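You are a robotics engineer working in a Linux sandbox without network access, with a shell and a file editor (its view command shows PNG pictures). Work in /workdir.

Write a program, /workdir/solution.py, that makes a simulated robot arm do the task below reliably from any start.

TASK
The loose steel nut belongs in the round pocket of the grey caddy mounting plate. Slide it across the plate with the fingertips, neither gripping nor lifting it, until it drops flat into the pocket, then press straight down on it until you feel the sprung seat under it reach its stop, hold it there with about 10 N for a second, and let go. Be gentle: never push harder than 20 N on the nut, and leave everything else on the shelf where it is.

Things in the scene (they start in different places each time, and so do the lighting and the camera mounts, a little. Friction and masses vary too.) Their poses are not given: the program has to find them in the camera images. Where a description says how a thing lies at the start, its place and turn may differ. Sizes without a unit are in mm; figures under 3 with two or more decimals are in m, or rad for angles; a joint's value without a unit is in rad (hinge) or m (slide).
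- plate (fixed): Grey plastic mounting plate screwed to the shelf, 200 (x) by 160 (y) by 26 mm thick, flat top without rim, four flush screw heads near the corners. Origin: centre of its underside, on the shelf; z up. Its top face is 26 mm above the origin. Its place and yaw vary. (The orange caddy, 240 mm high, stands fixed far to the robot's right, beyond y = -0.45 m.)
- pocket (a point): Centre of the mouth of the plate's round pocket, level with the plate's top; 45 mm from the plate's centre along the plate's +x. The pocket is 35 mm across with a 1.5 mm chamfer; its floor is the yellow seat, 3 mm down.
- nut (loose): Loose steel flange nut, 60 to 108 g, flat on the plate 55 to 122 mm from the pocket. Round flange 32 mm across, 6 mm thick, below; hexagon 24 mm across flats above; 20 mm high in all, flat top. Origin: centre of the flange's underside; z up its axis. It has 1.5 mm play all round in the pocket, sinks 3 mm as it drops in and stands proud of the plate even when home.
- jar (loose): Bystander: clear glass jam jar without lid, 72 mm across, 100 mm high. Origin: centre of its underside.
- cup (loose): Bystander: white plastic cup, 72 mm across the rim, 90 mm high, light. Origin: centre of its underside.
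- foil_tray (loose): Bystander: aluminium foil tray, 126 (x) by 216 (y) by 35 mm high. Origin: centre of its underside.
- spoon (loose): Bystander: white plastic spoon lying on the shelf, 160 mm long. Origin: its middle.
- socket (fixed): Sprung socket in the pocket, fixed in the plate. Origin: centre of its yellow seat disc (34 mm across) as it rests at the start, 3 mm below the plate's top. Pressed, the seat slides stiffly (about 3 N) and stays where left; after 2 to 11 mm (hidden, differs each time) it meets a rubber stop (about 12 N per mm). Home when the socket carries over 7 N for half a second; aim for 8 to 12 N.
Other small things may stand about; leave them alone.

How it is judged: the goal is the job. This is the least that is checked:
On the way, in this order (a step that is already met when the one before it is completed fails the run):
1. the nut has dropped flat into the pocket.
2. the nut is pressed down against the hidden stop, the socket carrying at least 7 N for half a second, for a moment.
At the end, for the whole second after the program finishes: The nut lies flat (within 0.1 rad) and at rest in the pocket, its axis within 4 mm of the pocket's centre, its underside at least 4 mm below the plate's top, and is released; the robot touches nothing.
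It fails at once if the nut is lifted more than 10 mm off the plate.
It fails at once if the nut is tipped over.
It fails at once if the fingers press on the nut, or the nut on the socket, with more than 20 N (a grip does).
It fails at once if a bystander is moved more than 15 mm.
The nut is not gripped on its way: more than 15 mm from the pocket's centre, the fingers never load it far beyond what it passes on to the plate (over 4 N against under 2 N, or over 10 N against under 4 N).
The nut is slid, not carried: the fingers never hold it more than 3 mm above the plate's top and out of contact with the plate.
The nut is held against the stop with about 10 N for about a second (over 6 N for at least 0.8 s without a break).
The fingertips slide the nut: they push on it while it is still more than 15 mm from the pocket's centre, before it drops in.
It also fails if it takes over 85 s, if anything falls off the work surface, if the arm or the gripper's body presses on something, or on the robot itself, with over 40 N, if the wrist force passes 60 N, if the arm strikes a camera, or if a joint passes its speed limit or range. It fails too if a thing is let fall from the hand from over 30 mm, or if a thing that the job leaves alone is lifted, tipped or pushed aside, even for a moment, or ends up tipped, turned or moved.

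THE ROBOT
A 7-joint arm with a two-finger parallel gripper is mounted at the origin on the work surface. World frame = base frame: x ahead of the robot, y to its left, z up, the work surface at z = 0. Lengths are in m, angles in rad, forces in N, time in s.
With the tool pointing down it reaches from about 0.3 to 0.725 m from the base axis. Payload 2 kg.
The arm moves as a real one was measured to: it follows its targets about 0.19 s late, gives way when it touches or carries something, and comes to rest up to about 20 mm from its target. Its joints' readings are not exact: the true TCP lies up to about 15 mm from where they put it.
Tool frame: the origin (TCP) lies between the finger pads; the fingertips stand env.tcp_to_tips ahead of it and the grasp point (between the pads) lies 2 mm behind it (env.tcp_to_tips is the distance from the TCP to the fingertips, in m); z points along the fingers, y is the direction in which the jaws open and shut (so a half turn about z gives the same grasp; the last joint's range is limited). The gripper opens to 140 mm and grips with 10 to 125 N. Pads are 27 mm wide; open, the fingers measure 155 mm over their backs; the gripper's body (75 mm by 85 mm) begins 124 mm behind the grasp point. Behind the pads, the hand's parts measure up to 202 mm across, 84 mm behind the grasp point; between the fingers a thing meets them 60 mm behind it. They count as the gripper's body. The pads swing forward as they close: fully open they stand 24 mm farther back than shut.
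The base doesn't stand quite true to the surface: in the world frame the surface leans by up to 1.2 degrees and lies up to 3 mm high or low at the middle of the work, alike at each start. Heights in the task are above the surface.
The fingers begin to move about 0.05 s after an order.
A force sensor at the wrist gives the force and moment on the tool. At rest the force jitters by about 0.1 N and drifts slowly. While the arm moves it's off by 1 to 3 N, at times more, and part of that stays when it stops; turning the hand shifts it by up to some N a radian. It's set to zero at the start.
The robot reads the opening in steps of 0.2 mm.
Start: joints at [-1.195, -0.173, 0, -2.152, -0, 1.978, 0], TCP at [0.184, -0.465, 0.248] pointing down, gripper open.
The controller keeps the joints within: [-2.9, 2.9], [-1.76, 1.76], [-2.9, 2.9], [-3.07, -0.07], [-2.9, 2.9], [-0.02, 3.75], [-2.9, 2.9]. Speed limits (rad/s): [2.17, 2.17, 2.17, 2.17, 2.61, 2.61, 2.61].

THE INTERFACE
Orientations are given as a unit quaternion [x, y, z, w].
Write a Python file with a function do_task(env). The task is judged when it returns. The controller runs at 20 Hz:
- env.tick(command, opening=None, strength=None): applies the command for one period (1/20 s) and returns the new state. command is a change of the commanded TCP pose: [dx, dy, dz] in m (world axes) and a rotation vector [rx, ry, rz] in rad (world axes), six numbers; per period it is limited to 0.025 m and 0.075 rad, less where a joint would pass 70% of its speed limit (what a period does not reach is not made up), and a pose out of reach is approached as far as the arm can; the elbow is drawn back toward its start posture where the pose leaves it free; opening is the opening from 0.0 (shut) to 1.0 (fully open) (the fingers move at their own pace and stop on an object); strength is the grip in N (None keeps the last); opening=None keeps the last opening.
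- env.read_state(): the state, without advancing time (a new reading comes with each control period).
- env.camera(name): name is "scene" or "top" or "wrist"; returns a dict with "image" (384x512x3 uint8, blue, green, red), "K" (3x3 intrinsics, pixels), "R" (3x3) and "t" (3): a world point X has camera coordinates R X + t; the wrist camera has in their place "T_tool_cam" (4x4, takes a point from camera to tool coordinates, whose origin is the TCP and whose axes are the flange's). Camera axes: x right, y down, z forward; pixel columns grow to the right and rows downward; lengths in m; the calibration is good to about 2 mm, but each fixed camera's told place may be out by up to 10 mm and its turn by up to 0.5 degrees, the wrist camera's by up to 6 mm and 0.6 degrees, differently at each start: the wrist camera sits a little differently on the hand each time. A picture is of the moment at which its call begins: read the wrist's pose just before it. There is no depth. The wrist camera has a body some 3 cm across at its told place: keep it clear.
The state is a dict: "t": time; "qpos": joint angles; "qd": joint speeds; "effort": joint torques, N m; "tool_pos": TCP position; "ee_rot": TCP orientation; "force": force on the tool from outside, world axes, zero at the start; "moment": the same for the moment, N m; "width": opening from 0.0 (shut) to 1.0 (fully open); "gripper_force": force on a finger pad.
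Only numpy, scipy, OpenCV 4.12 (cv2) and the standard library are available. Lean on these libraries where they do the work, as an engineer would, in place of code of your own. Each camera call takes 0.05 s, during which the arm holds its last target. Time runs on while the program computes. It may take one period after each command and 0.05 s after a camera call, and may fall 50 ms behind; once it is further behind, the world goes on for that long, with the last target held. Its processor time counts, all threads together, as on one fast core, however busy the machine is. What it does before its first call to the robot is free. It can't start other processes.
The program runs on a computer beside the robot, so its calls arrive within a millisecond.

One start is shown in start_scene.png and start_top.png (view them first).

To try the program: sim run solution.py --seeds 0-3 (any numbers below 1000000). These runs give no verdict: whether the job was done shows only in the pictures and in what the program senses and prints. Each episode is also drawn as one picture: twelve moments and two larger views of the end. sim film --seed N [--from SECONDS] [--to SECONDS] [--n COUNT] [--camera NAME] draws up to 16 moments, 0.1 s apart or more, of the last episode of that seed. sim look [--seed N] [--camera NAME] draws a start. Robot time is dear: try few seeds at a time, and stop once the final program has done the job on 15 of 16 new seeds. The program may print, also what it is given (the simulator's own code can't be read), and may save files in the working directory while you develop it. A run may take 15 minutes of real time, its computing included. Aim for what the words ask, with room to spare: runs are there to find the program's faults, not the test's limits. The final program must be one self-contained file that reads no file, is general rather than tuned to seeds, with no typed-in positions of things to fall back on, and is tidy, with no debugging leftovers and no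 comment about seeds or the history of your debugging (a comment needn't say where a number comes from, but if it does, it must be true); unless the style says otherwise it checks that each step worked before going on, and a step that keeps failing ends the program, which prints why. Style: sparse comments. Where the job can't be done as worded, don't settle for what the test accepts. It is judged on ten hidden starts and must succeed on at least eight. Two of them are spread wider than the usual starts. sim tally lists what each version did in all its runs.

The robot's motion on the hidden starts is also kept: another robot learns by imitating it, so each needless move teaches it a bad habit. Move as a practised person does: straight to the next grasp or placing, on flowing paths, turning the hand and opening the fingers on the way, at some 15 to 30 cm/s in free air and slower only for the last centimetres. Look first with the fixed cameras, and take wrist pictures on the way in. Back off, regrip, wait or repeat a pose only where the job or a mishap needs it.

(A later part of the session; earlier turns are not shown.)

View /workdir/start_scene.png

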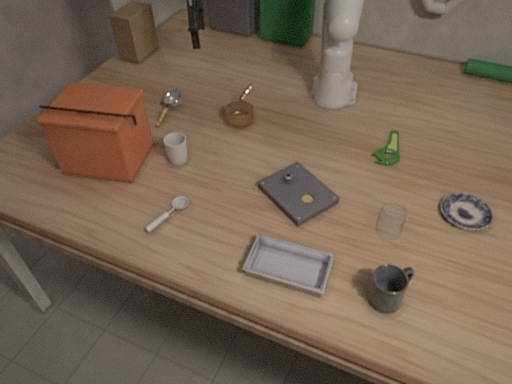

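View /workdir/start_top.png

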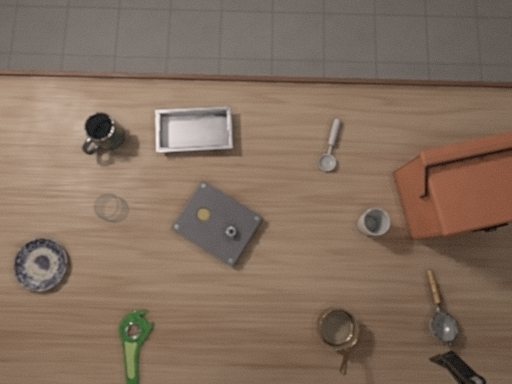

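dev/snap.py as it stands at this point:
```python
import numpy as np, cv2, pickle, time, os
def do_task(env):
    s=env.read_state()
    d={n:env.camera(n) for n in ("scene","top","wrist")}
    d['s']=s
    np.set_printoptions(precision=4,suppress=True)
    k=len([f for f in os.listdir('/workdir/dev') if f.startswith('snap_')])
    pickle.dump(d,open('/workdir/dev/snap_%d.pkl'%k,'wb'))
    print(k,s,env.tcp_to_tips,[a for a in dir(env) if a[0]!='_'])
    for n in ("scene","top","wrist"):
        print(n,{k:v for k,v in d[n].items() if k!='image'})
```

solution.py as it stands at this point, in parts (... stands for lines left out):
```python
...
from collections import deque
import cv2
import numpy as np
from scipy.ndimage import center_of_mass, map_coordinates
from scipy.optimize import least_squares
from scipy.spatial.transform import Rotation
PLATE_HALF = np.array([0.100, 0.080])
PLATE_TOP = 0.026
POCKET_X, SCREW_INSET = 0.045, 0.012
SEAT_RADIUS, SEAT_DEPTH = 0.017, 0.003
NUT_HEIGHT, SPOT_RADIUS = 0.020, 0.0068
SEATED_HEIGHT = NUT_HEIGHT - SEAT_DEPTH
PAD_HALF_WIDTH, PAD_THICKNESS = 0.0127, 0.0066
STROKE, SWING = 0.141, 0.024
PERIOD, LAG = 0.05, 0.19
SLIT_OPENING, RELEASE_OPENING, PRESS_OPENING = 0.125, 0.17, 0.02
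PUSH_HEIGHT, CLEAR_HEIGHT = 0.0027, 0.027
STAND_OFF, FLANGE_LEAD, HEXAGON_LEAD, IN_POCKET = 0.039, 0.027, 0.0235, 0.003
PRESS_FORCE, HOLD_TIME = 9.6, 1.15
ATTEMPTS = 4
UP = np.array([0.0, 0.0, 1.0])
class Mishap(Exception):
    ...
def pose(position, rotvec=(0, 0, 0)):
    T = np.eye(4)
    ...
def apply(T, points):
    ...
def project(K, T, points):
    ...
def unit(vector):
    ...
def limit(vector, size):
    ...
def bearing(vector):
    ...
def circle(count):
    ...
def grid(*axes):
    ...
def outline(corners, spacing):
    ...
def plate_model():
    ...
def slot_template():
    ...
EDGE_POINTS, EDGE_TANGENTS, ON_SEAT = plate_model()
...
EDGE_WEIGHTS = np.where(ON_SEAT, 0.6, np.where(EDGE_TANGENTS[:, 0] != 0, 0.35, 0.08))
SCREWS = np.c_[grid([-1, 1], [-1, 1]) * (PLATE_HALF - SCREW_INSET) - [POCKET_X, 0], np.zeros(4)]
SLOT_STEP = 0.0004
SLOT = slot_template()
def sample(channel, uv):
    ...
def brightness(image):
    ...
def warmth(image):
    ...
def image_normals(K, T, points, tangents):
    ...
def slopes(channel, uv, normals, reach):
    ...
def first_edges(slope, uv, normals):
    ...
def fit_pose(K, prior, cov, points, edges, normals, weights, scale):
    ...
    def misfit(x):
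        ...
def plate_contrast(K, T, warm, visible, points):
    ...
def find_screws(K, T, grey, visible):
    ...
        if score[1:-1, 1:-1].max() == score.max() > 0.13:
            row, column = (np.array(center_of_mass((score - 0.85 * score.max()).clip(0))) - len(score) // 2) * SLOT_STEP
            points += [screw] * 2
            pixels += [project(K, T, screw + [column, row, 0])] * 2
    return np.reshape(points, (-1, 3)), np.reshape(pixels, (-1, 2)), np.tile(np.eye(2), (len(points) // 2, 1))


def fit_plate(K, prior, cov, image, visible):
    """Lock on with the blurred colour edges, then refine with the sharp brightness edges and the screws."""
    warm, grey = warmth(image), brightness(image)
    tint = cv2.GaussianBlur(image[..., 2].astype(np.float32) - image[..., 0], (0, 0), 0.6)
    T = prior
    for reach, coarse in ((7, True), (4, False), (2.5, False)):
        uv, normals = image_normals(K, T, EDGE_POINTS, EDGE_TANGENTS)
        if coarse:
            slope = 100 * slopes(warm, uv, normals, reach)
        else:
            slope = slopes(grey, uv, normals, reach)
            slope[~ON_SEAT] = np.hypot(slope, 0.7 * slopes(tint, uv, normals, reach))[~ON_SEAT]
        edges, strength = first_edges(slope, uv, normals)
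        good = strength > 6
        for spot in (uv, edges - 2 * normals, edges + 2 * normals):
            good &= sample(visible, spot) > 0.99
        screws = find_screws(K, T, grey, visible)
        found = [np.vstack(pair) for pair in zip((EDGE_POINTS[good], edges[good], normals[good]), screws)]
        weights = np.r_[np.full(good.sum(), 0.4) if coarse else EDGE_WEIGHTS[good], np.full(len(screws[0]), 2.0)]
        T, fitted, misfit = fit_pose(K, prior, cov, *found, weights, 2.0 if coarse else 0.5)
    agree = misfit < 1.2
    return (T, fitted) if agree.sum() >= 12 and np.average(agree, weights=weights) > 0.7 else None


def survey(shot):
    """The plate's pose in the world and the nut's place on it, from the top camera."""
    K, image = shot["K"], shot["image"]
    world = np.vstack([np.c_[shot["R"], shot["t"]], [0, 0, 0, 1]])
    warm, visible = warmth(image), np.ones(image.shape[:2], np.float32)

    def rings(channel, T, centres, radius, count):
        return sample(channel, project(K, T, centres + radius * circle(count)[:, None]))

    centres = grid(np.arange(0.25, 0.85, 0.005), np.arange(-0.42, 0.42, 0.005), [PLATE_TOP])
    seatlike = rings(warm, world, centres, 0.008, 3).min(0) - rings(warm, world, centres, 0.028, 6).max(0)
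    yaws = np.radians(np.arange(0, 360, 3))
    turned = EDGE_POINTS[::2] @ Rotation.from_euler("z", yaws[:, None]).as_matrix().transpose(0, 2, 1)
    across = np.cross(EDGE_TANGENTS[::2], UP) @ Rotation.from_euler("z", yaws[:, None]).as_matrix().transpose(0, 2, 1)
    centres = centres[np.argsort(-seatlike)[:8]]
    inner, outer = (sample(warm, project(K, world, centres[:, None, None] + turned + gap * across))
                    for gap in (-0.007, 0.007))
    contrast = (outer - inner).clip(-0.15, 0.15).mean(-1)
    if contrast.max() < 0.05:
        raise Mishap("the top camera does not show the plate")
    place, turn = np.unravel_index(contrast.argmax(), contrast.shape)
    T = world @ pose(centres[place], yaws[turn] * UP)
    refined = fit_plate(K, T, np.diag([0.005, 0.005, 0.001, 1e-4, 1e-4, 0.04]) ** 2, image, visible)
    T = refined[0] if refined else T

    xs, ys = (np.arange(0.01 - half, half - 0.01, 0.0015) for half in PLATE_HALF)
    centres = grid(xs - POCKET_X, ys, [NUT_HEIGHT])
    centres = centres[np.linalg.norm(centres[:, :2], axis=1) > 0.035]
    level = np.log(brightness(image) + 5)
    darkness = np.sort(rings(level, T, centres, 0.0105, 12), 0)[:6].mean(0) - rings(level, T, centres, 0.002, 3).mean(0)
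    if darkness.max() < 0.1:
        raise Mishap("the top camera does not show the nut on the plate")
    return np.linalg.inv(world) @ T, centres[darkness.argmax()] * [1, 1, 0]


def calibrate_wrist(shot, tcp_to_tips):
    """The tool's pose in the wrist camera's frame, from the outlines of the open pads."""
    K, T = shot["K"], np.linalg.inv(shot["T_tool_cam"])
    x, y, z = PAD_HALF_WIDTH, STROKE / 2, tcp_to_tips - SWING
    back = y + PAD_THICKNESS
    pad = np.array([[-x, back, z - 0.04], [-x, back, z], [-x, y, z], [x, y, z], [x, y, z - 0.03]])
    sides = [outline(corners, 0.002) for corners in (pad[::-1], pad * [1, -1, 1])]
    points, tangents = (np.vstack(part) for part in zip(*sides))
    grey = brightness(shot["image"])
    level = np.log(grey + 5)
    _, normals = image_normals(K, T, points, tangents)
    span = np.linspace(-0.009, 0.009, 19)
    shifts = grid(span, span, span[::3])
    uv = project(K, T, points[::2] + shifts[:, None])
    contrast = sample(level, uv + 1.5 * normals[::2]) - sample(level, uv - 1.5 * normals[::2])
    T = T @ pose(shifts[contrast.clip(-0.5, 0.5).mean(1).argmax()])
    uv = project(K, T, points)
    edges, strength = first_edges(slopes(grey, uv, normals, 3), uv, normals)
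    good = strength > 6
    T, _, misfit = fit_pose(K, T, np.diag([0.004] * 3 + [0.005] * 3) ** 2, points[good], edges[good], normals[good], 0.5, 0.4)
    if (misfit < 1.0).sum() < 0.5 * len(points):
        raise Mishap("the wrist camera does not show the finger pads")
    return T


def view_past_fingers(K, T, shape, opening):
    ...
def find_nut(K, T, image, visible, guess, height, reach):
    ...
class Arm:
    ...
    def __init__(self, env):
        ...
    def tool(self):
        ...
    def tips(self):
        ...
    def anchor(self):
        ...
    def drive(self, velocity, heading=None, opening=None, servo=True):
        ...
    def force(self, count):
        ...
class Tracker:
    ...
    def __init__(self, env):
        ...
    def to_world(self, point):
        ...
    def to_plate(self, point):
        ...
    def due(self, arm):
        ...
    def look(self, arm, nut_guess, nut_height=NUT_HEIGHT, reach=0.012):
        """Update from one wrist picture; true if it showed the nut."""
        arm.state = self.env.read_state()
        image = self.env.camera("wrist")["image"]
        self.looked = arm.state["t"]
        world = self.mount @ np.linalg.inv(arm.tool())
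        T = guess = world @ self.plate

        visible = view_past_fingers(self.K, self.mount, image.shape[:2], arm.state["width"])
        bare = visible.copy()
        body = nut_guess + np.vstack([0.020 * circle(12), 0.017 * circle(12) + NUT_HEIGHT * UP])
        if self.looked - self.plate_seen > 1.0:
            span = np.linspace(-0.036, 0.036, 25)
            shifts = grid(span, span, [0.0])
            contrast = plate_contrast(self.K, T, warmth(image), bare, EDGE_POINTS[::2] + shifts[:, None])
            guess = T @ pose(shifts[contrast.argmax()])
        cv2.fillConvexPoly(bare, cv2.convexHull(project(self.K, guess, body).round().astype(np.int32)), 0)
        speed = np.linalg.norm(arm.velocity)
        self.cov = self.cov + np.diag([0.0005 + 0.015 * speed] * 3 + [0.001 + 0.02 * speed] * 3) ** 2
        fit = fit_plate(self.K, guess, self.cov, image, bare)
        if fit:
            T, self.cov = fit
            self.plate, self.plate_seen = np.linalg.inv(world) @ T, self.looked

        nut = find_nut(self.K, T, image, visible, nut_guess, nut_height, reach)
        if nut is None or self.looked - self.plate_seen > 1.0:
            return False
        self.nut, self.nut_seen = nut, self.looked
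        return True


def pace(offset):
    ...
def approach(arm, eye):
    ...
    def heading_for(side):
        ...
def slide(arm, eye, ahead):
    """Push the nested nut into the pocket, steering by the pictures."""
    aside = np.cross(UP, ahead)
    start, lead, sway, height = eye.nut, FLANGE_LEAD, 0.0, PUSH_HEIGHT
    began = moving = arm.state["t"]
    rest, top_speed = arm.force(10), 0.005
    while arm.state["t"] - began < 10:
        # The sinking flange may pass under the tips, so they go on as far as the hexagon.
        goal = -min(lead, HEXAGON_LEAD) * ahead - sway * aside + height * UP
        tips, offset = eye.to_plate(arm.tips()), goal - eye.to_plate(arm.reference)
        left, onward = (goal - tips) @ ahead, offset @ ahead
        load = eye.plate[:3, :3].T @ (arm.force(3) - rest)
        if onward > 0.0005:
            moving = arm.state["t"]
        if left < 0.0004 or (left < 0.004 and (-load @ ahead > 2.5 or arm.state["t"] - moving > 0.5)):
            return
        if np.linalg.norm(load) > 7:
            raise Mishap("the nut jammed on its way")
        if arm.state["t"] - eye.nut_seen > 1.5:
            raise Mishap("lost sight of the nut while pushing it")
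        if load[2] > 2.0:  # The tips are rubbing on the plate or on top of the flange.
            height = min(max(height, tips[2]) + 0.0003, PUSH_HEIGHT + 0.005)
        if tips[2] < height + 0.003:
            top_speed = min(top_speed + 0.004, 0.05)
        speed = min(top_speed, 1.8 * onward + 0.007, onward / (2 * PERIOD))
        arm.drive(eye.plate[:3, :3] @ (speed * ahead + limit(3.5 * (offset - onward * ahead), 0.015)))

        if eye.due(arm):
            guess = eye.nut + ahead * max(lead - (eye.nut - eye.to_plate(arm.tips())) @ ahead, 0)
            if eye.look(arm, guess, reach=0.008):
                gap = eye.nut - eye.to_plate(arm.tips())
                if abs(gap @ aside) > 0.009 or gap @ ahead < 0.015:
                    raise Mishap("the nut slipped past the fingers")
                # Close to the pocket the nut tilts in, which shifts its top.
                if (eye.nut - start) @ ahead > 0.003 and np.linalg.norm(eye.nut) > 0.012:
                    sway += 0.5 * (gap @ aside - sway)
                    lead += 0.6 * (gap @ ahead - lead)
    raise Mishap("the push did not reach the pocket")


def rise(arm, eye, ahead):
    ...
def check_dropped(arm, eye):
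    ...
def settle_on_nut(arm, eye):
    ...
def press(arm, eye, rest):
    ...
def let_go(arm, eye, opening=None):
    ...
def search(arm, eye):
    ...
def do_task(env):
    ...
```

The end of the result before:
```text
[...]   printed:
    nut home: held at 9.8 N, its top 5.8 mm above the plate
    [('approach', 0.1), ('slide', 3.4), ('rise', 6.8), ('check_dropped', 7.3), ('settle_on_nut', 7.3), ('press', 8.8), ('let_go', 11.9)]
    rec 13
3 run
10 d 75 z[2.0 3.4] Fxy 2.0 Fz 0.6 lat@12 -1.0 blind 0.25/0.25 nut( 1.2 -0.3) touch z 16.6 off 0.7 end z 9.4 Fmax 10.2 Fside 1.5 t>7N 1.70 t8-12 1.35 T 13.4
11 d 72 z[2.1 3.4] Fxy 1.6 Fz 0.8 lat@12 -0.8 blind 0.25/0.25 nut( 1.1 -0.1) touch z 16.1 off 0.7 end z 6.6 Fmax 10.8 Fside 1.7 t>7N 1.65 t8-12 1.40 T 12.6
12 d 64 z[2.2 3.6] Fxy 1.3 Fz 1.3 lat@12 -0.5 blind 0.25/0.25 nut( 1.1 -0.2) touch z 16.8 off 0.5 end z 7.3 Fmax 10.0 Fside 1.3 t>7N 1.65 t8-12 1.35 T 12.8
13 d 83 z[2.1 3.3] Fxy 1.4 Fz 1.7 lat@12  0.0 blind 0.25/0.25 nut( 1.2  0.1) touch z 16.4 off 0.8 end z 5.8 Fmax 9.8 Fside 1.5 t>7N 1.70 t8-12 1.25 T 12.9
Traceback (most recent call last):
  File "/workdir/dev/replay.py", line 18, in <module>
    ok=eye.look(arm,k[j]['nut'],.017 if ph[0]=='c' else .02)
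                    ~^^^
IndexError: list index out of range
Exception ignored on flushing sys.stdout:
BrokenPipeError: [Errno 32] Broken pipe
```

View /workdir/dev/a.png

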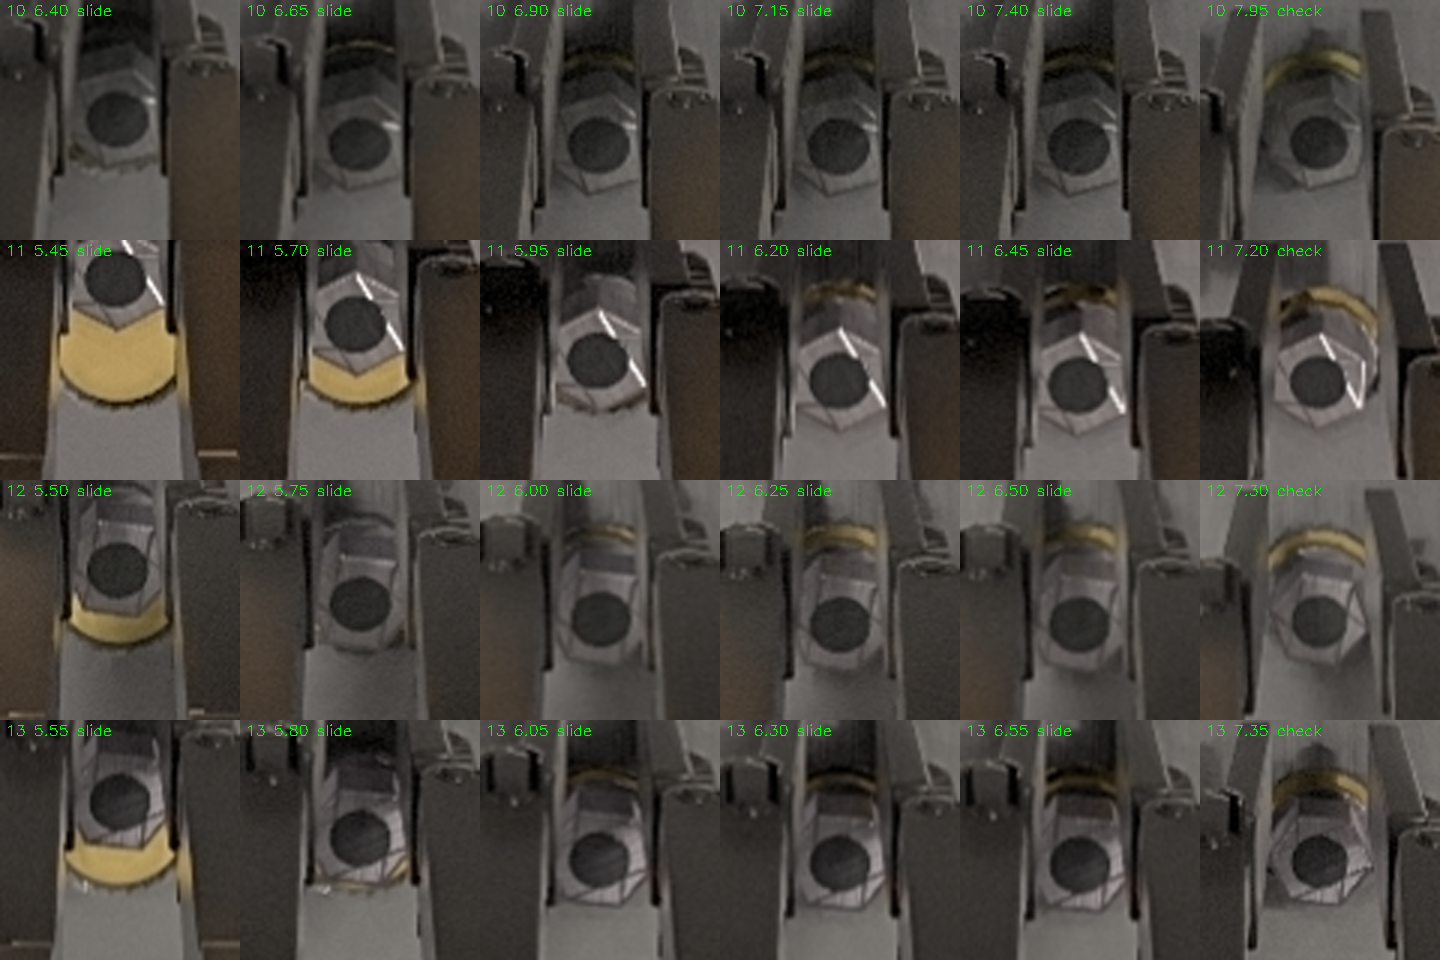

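```bash
cd /workdir; sed -i "s/k=len(.*/k='%d_%d'%(int(d['top']['t'][0]*1e6),int(d['top']['t'][1]*1e6))/; s/snap_%d.pkl/sn_%s.pkl/" dev/snap.py; sim run dev/snap.py --seeds 100-127 | grep -c "^seed"; cat > dev/t6.py <<'E'
import sys,pickle,glob;sys.path.insert(0,'.')
src=open('solution.py').read()
src=src.replace("    return np.linalg.inv(world) @ T, centres[darkness","    b=centres[darkness.argmax()];G['s']=(contrast.max(),refined is not None,darkness.max(),darkness[np.linalg.norm(centres-b,axis=1)>.007].max());G['T']=T\n    return np.linalg.inv(world) @ T, centres[darkness").replace("    if (misfit < 1.0).sum() <","    G['w']=(misfit < 1.0).sum()/len(points)\n    if (misfit < 1.0).sum() <")
G={};exec(src)
np.set_printoptions(precision=3,suppress=True,linewidth=170);ims=[]
for f in sorted(glob.glob('dev/sn*_*.pkl')):
    d=pickle.load(open(f,'rb'));P,n=survey(d['top']);C=np.linalg.inv(calibrate_wrist(d['wrist'],.017));nw=apply(P,n)
    print(len(ims),P[:2,3],'%4.0f'%np.degrees(bearing(P[:3,0])),'d %3.0f'%(np.linalg.norm(n)*1e3),'dir %4.0f'%np.degrees(bearing(P[:3,3]-nw)-bearing(nw)),np.array(G['s'],float),'%.2f'%G['w'],((C-d['wrist']['T_tool_cam'])[:3,3]*1e3).round(1))
    uv=project(d['top']['K'],G['T'],n+.02*UP);im=cv2.resize(cv2.getRectSubPix(d['top']['image'],(48,48),tuple(uv)),None,fx=4,fy=4,interpolation=cv2.INTER_CUBIC);cv2.circle(im,(96,96),1,(0,255,0),-1);cv2.putText(im,str(len(ims)),(3,14),0,.5,(0,255,0));ims.append(im)
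cv2.imwrite('dev/a.png',np.vstack([np.hstack(ims[i:i+8]) for i in range(0,40,8)]))
E
python3 dev/t6.py
```

View /workdir/dev/a.png

```text
28
0 [ 0.7   -0.033]  -21 d  89 dir   -6 [0.131 1.    0.444 0.347] 0.99 [-3.5 -1.2 -2.9]
1 [ 0.699 -0.113]  -20 d  51 dir  -48 [0.122 1.    0.491 0.319] 0.98 [ 3.2  0.1 -4.9]
2 [ 0.536 -0.085]   12 d 101 dir   16 [0.109 1.    0.472 0.165] 0.99 [4.2 3.3 2.8]
3 [ 0.672 -0.143]  -43 d  57 dir  -76 [0.124 1.    0.488 0.238] 0.99 [-0.4 -1.3  2.8]
4 [0.526 0.116]   34 d  51 dir  -49 [0.134 1.    0.577 0.207] 0.97 [-2.8  0.4 -1.5]
5 [0.682 0.073]   16 d 111 dir  -15 [0.104 1.    0.486 0.072] 1.00 [5.9 0.5 1. ]
6 [ 0.596 -0.049]   49 d  85 dir   32 [0.122 1.    0.573 0.25 ] 1.00 [-1.8  2.3  0.3]
7 [0.611 0.034]  -49 d 110 dir  -65 [0.126 1.    0.578 0.125] 0.86 [-5.6  0.9  3.5]
8 [ 0.625 -0.006]  -66 d  57 dir -117 [0.126 1.    0.57  0.301] 0.98 [1.4 3.  2. ]
9 [ 0.535 -0.14 ]   21 d 104 dir   44 [0.135 1.    0.591 0.288] 1.00 [ 1.8 -3.2 -0.6]
10 [ 0.688 -0.024]  -23 d  78 dir  -45 [0.129 1.    0.53  0.166] 0.97 [2.5 5.4 1.4]
11 [0.55  0.035]   66 d  54 dir    5 [0.137 1.    0.467 0.218] 0.92 [-0.7 -2.4  0.3]
12 [0.539 0.02 ]   44 d 116 dir   26 [0.115 1.    0.473 0.236] 1.00 [ 3.2 -0.9 -5.5]
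13 [ 0.604 -0.115]  -40 d  84 dir  -55 [0.11  1.    0.328 0.148] 1.00 [-1.   0.4 -2.8]
14 [ 0.656 -0.092]  -51 d  66 dir  -79 [0.122 1.    0.344 0.233] 0.93 [-2.2 -1.8  1.8]
15 [ 0.53  -0.051]   22 d  35 dir   87 [0.129 1.    0.543 0.058] 0.91 [-1.2  1.1  1.4]
16 [0.599 0.09 ]    0 d 101 dir  -17 [0.13  1.    0.57  0.217] 0.93 [-2.7 -0.3  3.3]
17 [0.535 0.07 ]  -44 d  42 dir    7 [0.124 1.    0.429 0.273] 0.84 [0.3 1.  1.6]
18 [ 0.561 -0.066]   32 d  93 dir   25 [0.128 1.    0.73  0.106] 0.98 [ 0.3  1.6 -1.2]
19 [ 0.49  -0.109]  -28 d  66 dir    8 [0.125 1.    0.466 0.206] 0.95 [ 3.3 -0.9 -4.8]
20 [0.522 0.107]  -39 d  62 dir  -47 [0.135 1.    0.37  0.304] 1.00 [ 1.4 -2.5 -1.4]
21 [0.534 0.109]   57 d  86 dir   76 [0.125 1.    0.495 0.247] 0.86 [-1.2 -2.3 -1.7]
Traceback (most recent call last):
  File "/workdir/dev/t6.py", line 7, in <module>
    d=pickle.load(open(f,'rb'));P,n=survey(d['top']);C=np.linalg.inv(calibrate_wrist(d['wrist'],.017));nw=apply(P,n)
                                    ~~~~~~^^^^^^^^^^
  File "<string>", line 237, in survey
Mishap: the top camera does not show the nut on the plate
```

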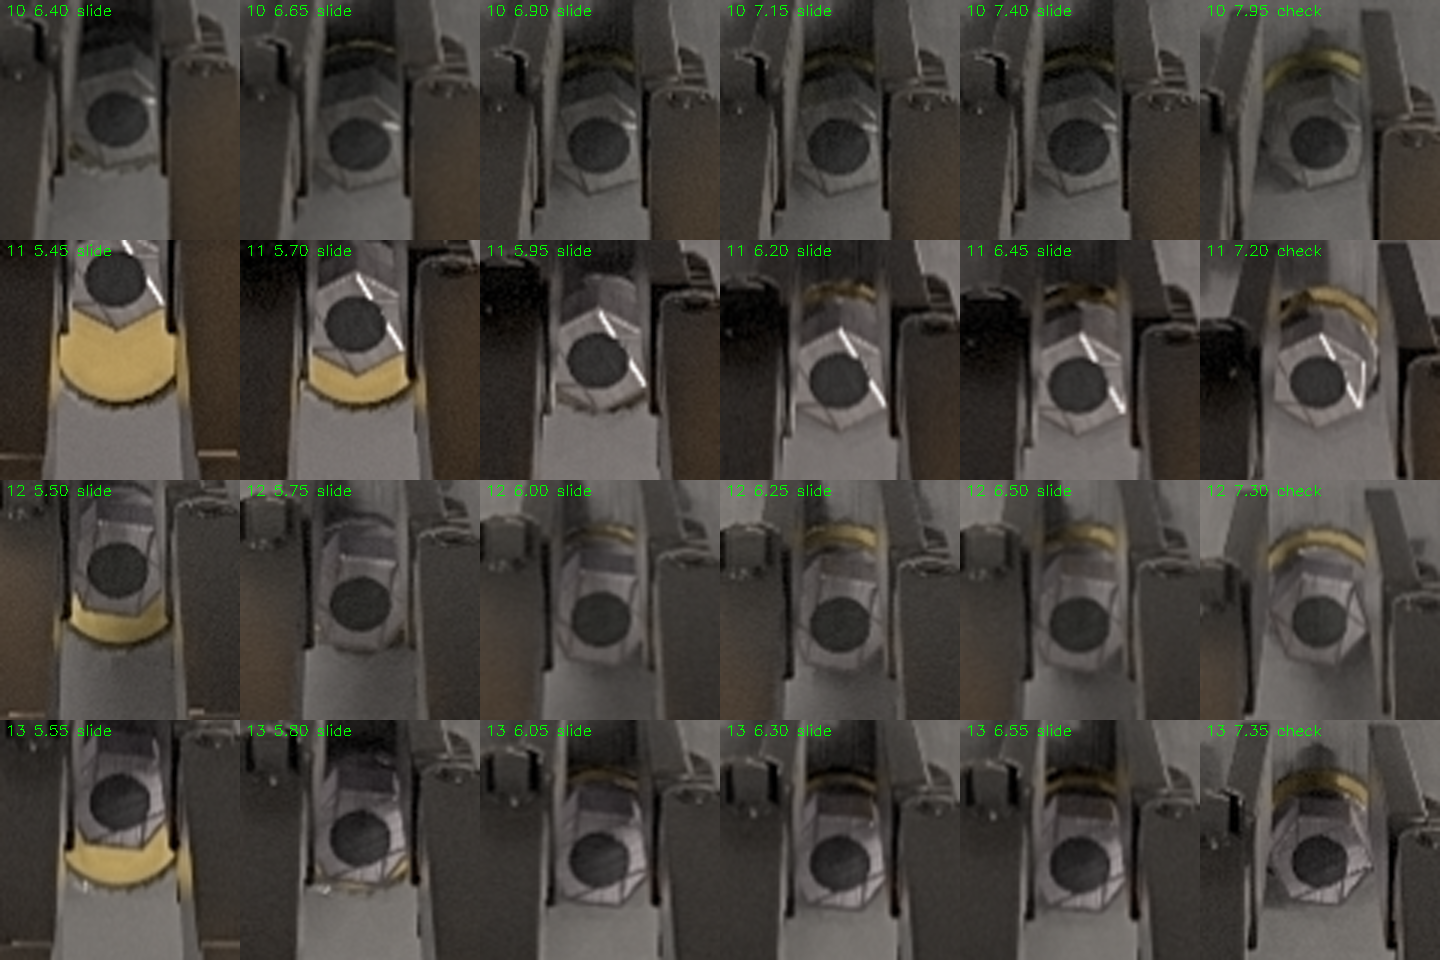

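```bash
cd /workdir; sed -i 's/^G={};exec(src)/G={};exec(src.replace("darkness.max() < 0.1","False"))/' dev/t6.py; python3 dev/t6.py | tail -n +23
```

View /workdir/dev/a.png

```text
22 [0.544 0.013]   -5 d  83 dir -135 [0.126 1.    0.05  0.039] 0.81 [ 0.4 -0.5  2.9]
23 [0.635 0.025]    1 d 100 dir  -24 [0.129 1.    0.385 0.307] 1.00 [1.8 5.1 1.8]
24 [0.641 0.069]   28 d  80 dir  -12 [0.135 1.    0.561 0.295] 1.00 [-1.2 -0.4 -2.7]
25 [0.696 0.036]   13 d 118 dir   -9 [0.125 1.    0.683 0.191] 0.95 [-2.   0.3  2.6]
26 [0.525 0.056]   62 d  79 dir   42 [0.111 1.    0.299 0.252] 1.00 [ 5.6 -3.7 -0.2]
27 [ 0.574 -0.027]  -62 d  82 dir  -60 [0.116 1.    0.333 0.216] 1.00 [-3.  -0.9  0.7]
28 [0.656 0.026]  -67 d  58 dir  -36 [0.128 1.    0.576 0.293] 0.99 [-3.   1.3  2.8]
29 [ 0.568 -0.101]  -58 d  62 dir   -9 [0.128 1.    0.431 0.229] 0.97 [ 1.6  0.3 -3.5]
30 [0.619 0.004]  -49 d 116 dir  -58 [0.122 1.    0.38  0.313] 1.00 [-2.7 -4.1 -2.5]
31 [0.452 0.056]  -65 d  69 dir  -68 [0.128 1.    0.57  0.155] 0.98 [-4.4  1.6 -0.8]
32 [0.576 0.02 ]  -56 d  65 dir  -17 [0.132 1.    0.644 0.254] 1.00 [-3.8  0.5 -0.1]
33 [0.615 0.013]   11 d  71 dir  -32 [0.134 1.    0.49  0.253] 1.00 [ 1.  -0.2  3.1]
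34 [0.556 0.112]   62 d  72 dir    6 [0.129 1.    0.416 0.237] 0.98 [-1.8 -4.4  1.6]
35 [ 0.544 -0.057]  -30 d  82 dir  -17 [0.128 1.    0.646 0.259] 1.00 [ 5.   1.3 -1.8]
36 [0.613 0.189]   39 d  63 dir   12 [0.127 1.    0.742 0.109] 0.95 [-0.8 -2.2  2. ]
37 [0.456 0.112]  -37 d  59 dir  -89 [0.139 1.    0.474 0.241] 0.78 [-0.2 -2.   2.5]
38 [ 0.672 -0.073]  -18 d  50 dir   -8 [0.112 1.    0.449 0.105] 1.00 [0.2 1.6 5.3]
39 [ 0.508 -0.066]   38 d  74 dir   56 [0.13  1.    0.679 0.269] 1.00 [0.7 2.3 2.3]
```

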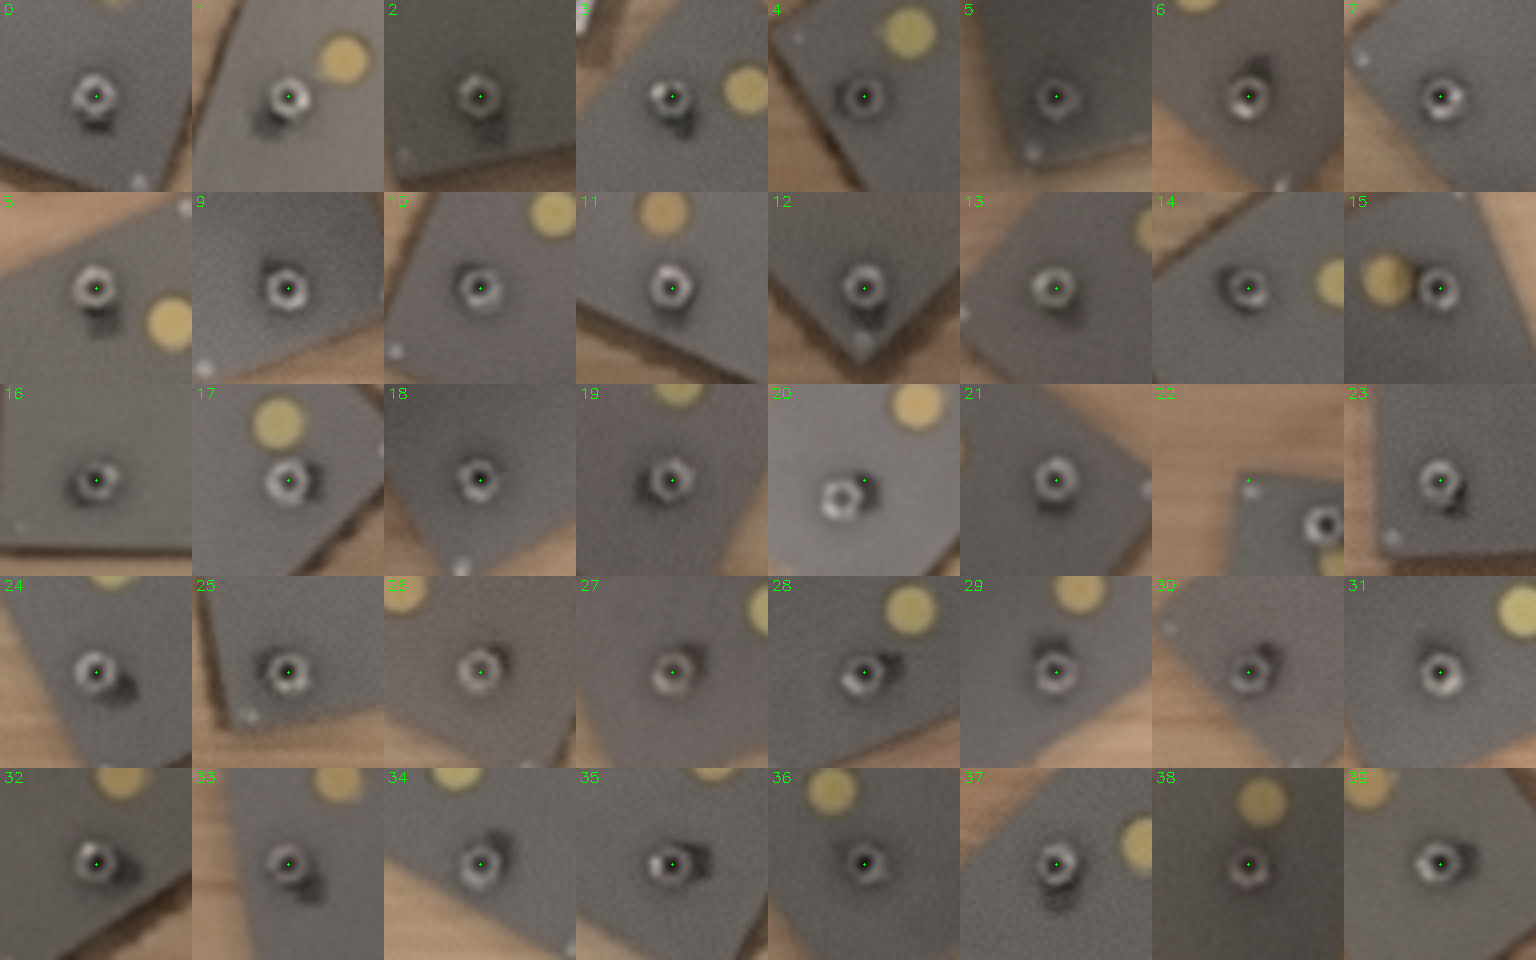

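```bash
cd /workdir; cat > dev/p6.py <<'E'
exec(open('dev/ed.py').read())
between("    centres = centres[np.linalg.norm(centres[:, :2], axis=1) > 0.035]","    return np.linalg.inv(world) @ T",'''    level = np.log(brightness(image) + 5)
    # The nut's top is a ring brighter than its dark centre and, unlike a shadow's edge, than the plate around it.
    top = np.sort(rings(level, T, centres, 0.010, 12), 0)[:8].mean(0)
    around = np.median(rings(level, T, centres, 0.018, 12), 0)
    darkness = top - rings(level, T, centres, 0.002, 3).mean(0)
    nutlike = darkness + np.minimum(top - around, darkness)
    if darkness[nutlike.argmax()] < 0.1:
        raise Mishap("the top camera does not show the nut on the plate")
''')
rep("centres[darkness.argmax()] * [1, 1, 0]","centres[nutlike.argmax()] * [1, 1, 0]")
rep("def fit_plate(K, prior, cov, image, visible):","def fit_plate(K, prior, cov, image, visible, rim_suffices=False):")
rep("""    return (T, fitted) if agree.sum() >= 12 and np.average(agree, weights=weights) > 0.7 else None""","""    landmarks = np.r_[ON_SEAT[good], np.ones(len(screws[0]), bool)]
    pinned = rim_suffices or weights @ (agree & landmarks) > 3.5
    return (T, fitted) if pinned and agree.sum() >= 12 and np.average(agree, weights=weights) > 0.7 else None""")
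rep("        if self.looked - self.plate_seen > 1.0:\n            span","        locked = self.looked - self.plate_seen < 1.0\n        if not locked:\n            span")
rep("self.cov, image, bare)","self.cov, image, bare, rim_suffices=locked)")
rep("arm.state[\"t\"] - moving > 0.5","arm.state[\"t\"] - moving > 0.25")
rep("1.8 * onward + 0.007","1.8 * onward + 0.008")
open('solution.py','w').write(s)
E
python3 dev/p6.py; sed -i 's/centres\[darkness/centres[nutlike/g; s/darkness.max(),darkness\[/nutlike.max(),nutlike[/' dev/t6.py; python3 dev/t6.py | cut -c1-80; mkdir -p dev/lk; for s in $(seq 100 127); do p=$(sim look --seed $s --camera top | grep -o '/workdir[^ ]*png'); cp $p dev/lk/$s.png; done; python3 - <<'E'
import glob,pickle,cv2,numpy as np
I={s:cv2.resize(cv2.imread(f'/workdir/dev/lk/{s}.png'),(128,96),interpolation=cv2.INTER_AREA).astype(float) for s in range(100,128)}
print({i:min(I,key=lambda s:abs(I[s]-cv2.resize(pickle.load(open(f,'rb'))['top']['image'],(128,96),interpolation=cv2.INTER_AREA)).mean()) for i,f in enumerate(sorted(glob.glob('/workdir/dev/sn_*.pkl')))})
E
```

View /workdir/dev/a.png

```text
0 [ 0.7   -0.033]  -21 d  89 dir   -6 [0.131 1.    0.769 0.152] 0.99 [-3.5 -1.2 
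1 [ 0.699 -0.113]  -20 d  51 dir  -48 [0.122 1.    0.774 0.125] 0.98 [ 3.2  0.1 
2 [ 0.536 -0.085]   12 d 101 dir   16 [0.109 1.    0.708 0.068] 0.99 [4.2 3.3 2.
3 [ 0.672 -0.143]  -43 d  57 dir  -73 [0.124 1.    0.658 0.064] 0.99 [-0.4 -1.3 
4 [0.526 0.116]   34 d  51 dir  -49 [0.134 1.    0.69  0.182] 0.97 [-2.8  0.4 -1
5 [0.682 0.073]   16 d 111 dir  -15 [0.104 1.    0.687 0.066] 1.00 [5.9 0.5 1. ]
6 [ 0.596 -0.049]   49 d  85 dir   32 [0.122 1.    0.804 0.066] 1.00 [-1.8  2.3 
7 [0.611 0.034]  -49 d 110 dir  -64 [0.126 1.    0.792 0.089] 0.86 [-5.6  0.9  3
8 [ 0.625 -0.006]  -66 d  57 dir -117 [0.126 1.    0.824 0.149] 0.98 [1.4 3.  2.
9 [ 0.535 -0.14 ]   21 d 104 dir   44 [0.135 1.    0.932 0.226] 1.00 [ 1.8 -3.2 
10 [ 0.688 -0.024]  -23 d  78 dir  -45 [0.129 1.    0.722 0.082] 0.97 [2.5 5.4 1
11 [0.55  0.035]   66 d  54 dir    5 [0.137 1.    0.787 0.089] 0.92 [-0.7 -2.4  
12 [0.539 0.02 ]   44 d 116 dir   26 [0.115 1.    0.75  0.137] 1.00 [ 3.2 -0.9 -
13 [ 0.604 -0.115]  -40 d  84 dir  -55 [0.11  1.    0.58  0.098] 1.00 [-1.   0.4
14 [ 0.656 -0.092]  -51 d  66 dir  -79 [0.122 1.    0.511 0.156] 0.93 [-2.2 -1.8
15 [ 0.53  -0.051]   22 d  34 dir   86 [0.129 1.    0.806 0.171] 0.91 [-1.2  1.1
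16 [0.599 0.09 ]    0 d 101 dir  -17 [0.13  1.    0.695 0.105] 0.93 [-2.7 -0.3  
17 [0.535 0.07 ]  -44 d  42 dir    7 [0.124 1.    0.705 0.151] 0.84 [0.3 1.  1.6
18 [ 0.561 -0.066]   32 d  93 dir   25 [0.128 1.    0.98  0.077] 0.98 [ 0.3  1.6
19 [ 0.49  -0.109]  -28 d  66 dir    8 [0.125 1.    0.682 0.082] 0.95 [ 3.3 -0.9
20 [0.522 0.107]  -39 d  81 dir  -53 [0.135 1.    0.519 0.212] 1.00 [ 1.4 -2.5 -
21 [0.534 0.109]   57 d  86 dir   76 [0.125 1.    0.779 0.159] 0.86 [-1.2 -2.3 -
22 [0.544 0.013]   -5 d  23 dir -155 [0.126 1.    0.786 0.283] 0.81 [ 0.4 -0.5  
23 [0.635 0.025]    1 d 101 dir  -24 [0.129 1.    0.635 0.199] 1.00 [1.8 5.1 1.8
24 [0.641 0.069]   28 d  80 dir  -12 [0.135 1.    0.814 0.066] 1.00 [-1.2 -0.4 -
25 [0.696 0.036]   13 d 118 dir   -9 [0.125 1.    0.953 0.106] 0.95 [-2.   0.3  
26 [0.525 0.056]   62 d  79 dir   42 [0.111 1.    0.516 0.142] 1.00 [ 5.6 -3.7 -
27 [ 0.574 -0.027]  -62 d  82 dir  -59 [0.116 1.    0.503 0.07 ] 1.00 [-3.  -0.9
28 [0.656 0.026]  -67 d  59 dir  -35 [0.128 1.    0.703 0.1  ] 0.99 [-3.   1.3  
29 [ 0.568 -0.101]  -58 d  62 dir   -9 [0.128 1.    0.628 0.132] 0.97 [ 1.6  0.3
30 [0.619 0.004]  -49 d 114 dir  -57 [0.122 1.    0.478 0.198] 1.00 [-2.7 -4.1 -
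31 [0.452 0.056]  -65 d  69 dir  -68 [0.128 1.    0.834 0.07 ] 0.98 [-4.4  1.6 -
32 [0.576 0.02 ]  -56 d  65 dir  -17 [0.132 1.    0.835 0.058] 1.00 [-3.8  0.5 -
33 [0.615 0.013]   11 d  71 dir  -32 [0.134 1.    0.611 0.052] 1.00 [ 1.  -0.2  
34 [0.556 0.112]   62 d  74 dir    5 [0.129 1.    0.583 0.065] 0.98 [-1.8 -4.4  
35 [ 0.544 -0.057]  -30 d  82 dir  -17 [0.128 1.    0.761 0.094] 1.00 [ 5.   1.3
36 [0.613 0.189]   39 d  63 dir   12 [0.127 1.    0.872 0.095] 0.95 [-0.8 -2.2  
37 [0.456 0.112]  -37 d  59 dir  -89 [0.139 1.    0.708 0.104] 0.78 [-0.2 -2.   
38 [ 0.672 -0.073]  -18 d  51 dir   -8 [0.112 1.    0.677 0.091] 1.00 [0.2 1.6 5
39 [ 0.508 -0.066]   38 d  74 dir   56 [0.13  1.    0.891 0.134] 1.00 [0.7 2.3 2
{0: 108, 1: 117, 2: 121, 3: 123, 4: 124, 5: 113, 6: 103, 7: 119, 8: 112, 9: 120, 10: 109, 11: 126, 12: 115, 13: 122, 14: 104, 15: 111, 16: 110, 17: 125, 18: 107, 19: 102, 20: 118, 21: 127, 22: 106, 23: 105, 24: 114, 25: 101, 26: 116, 27: 100}
```

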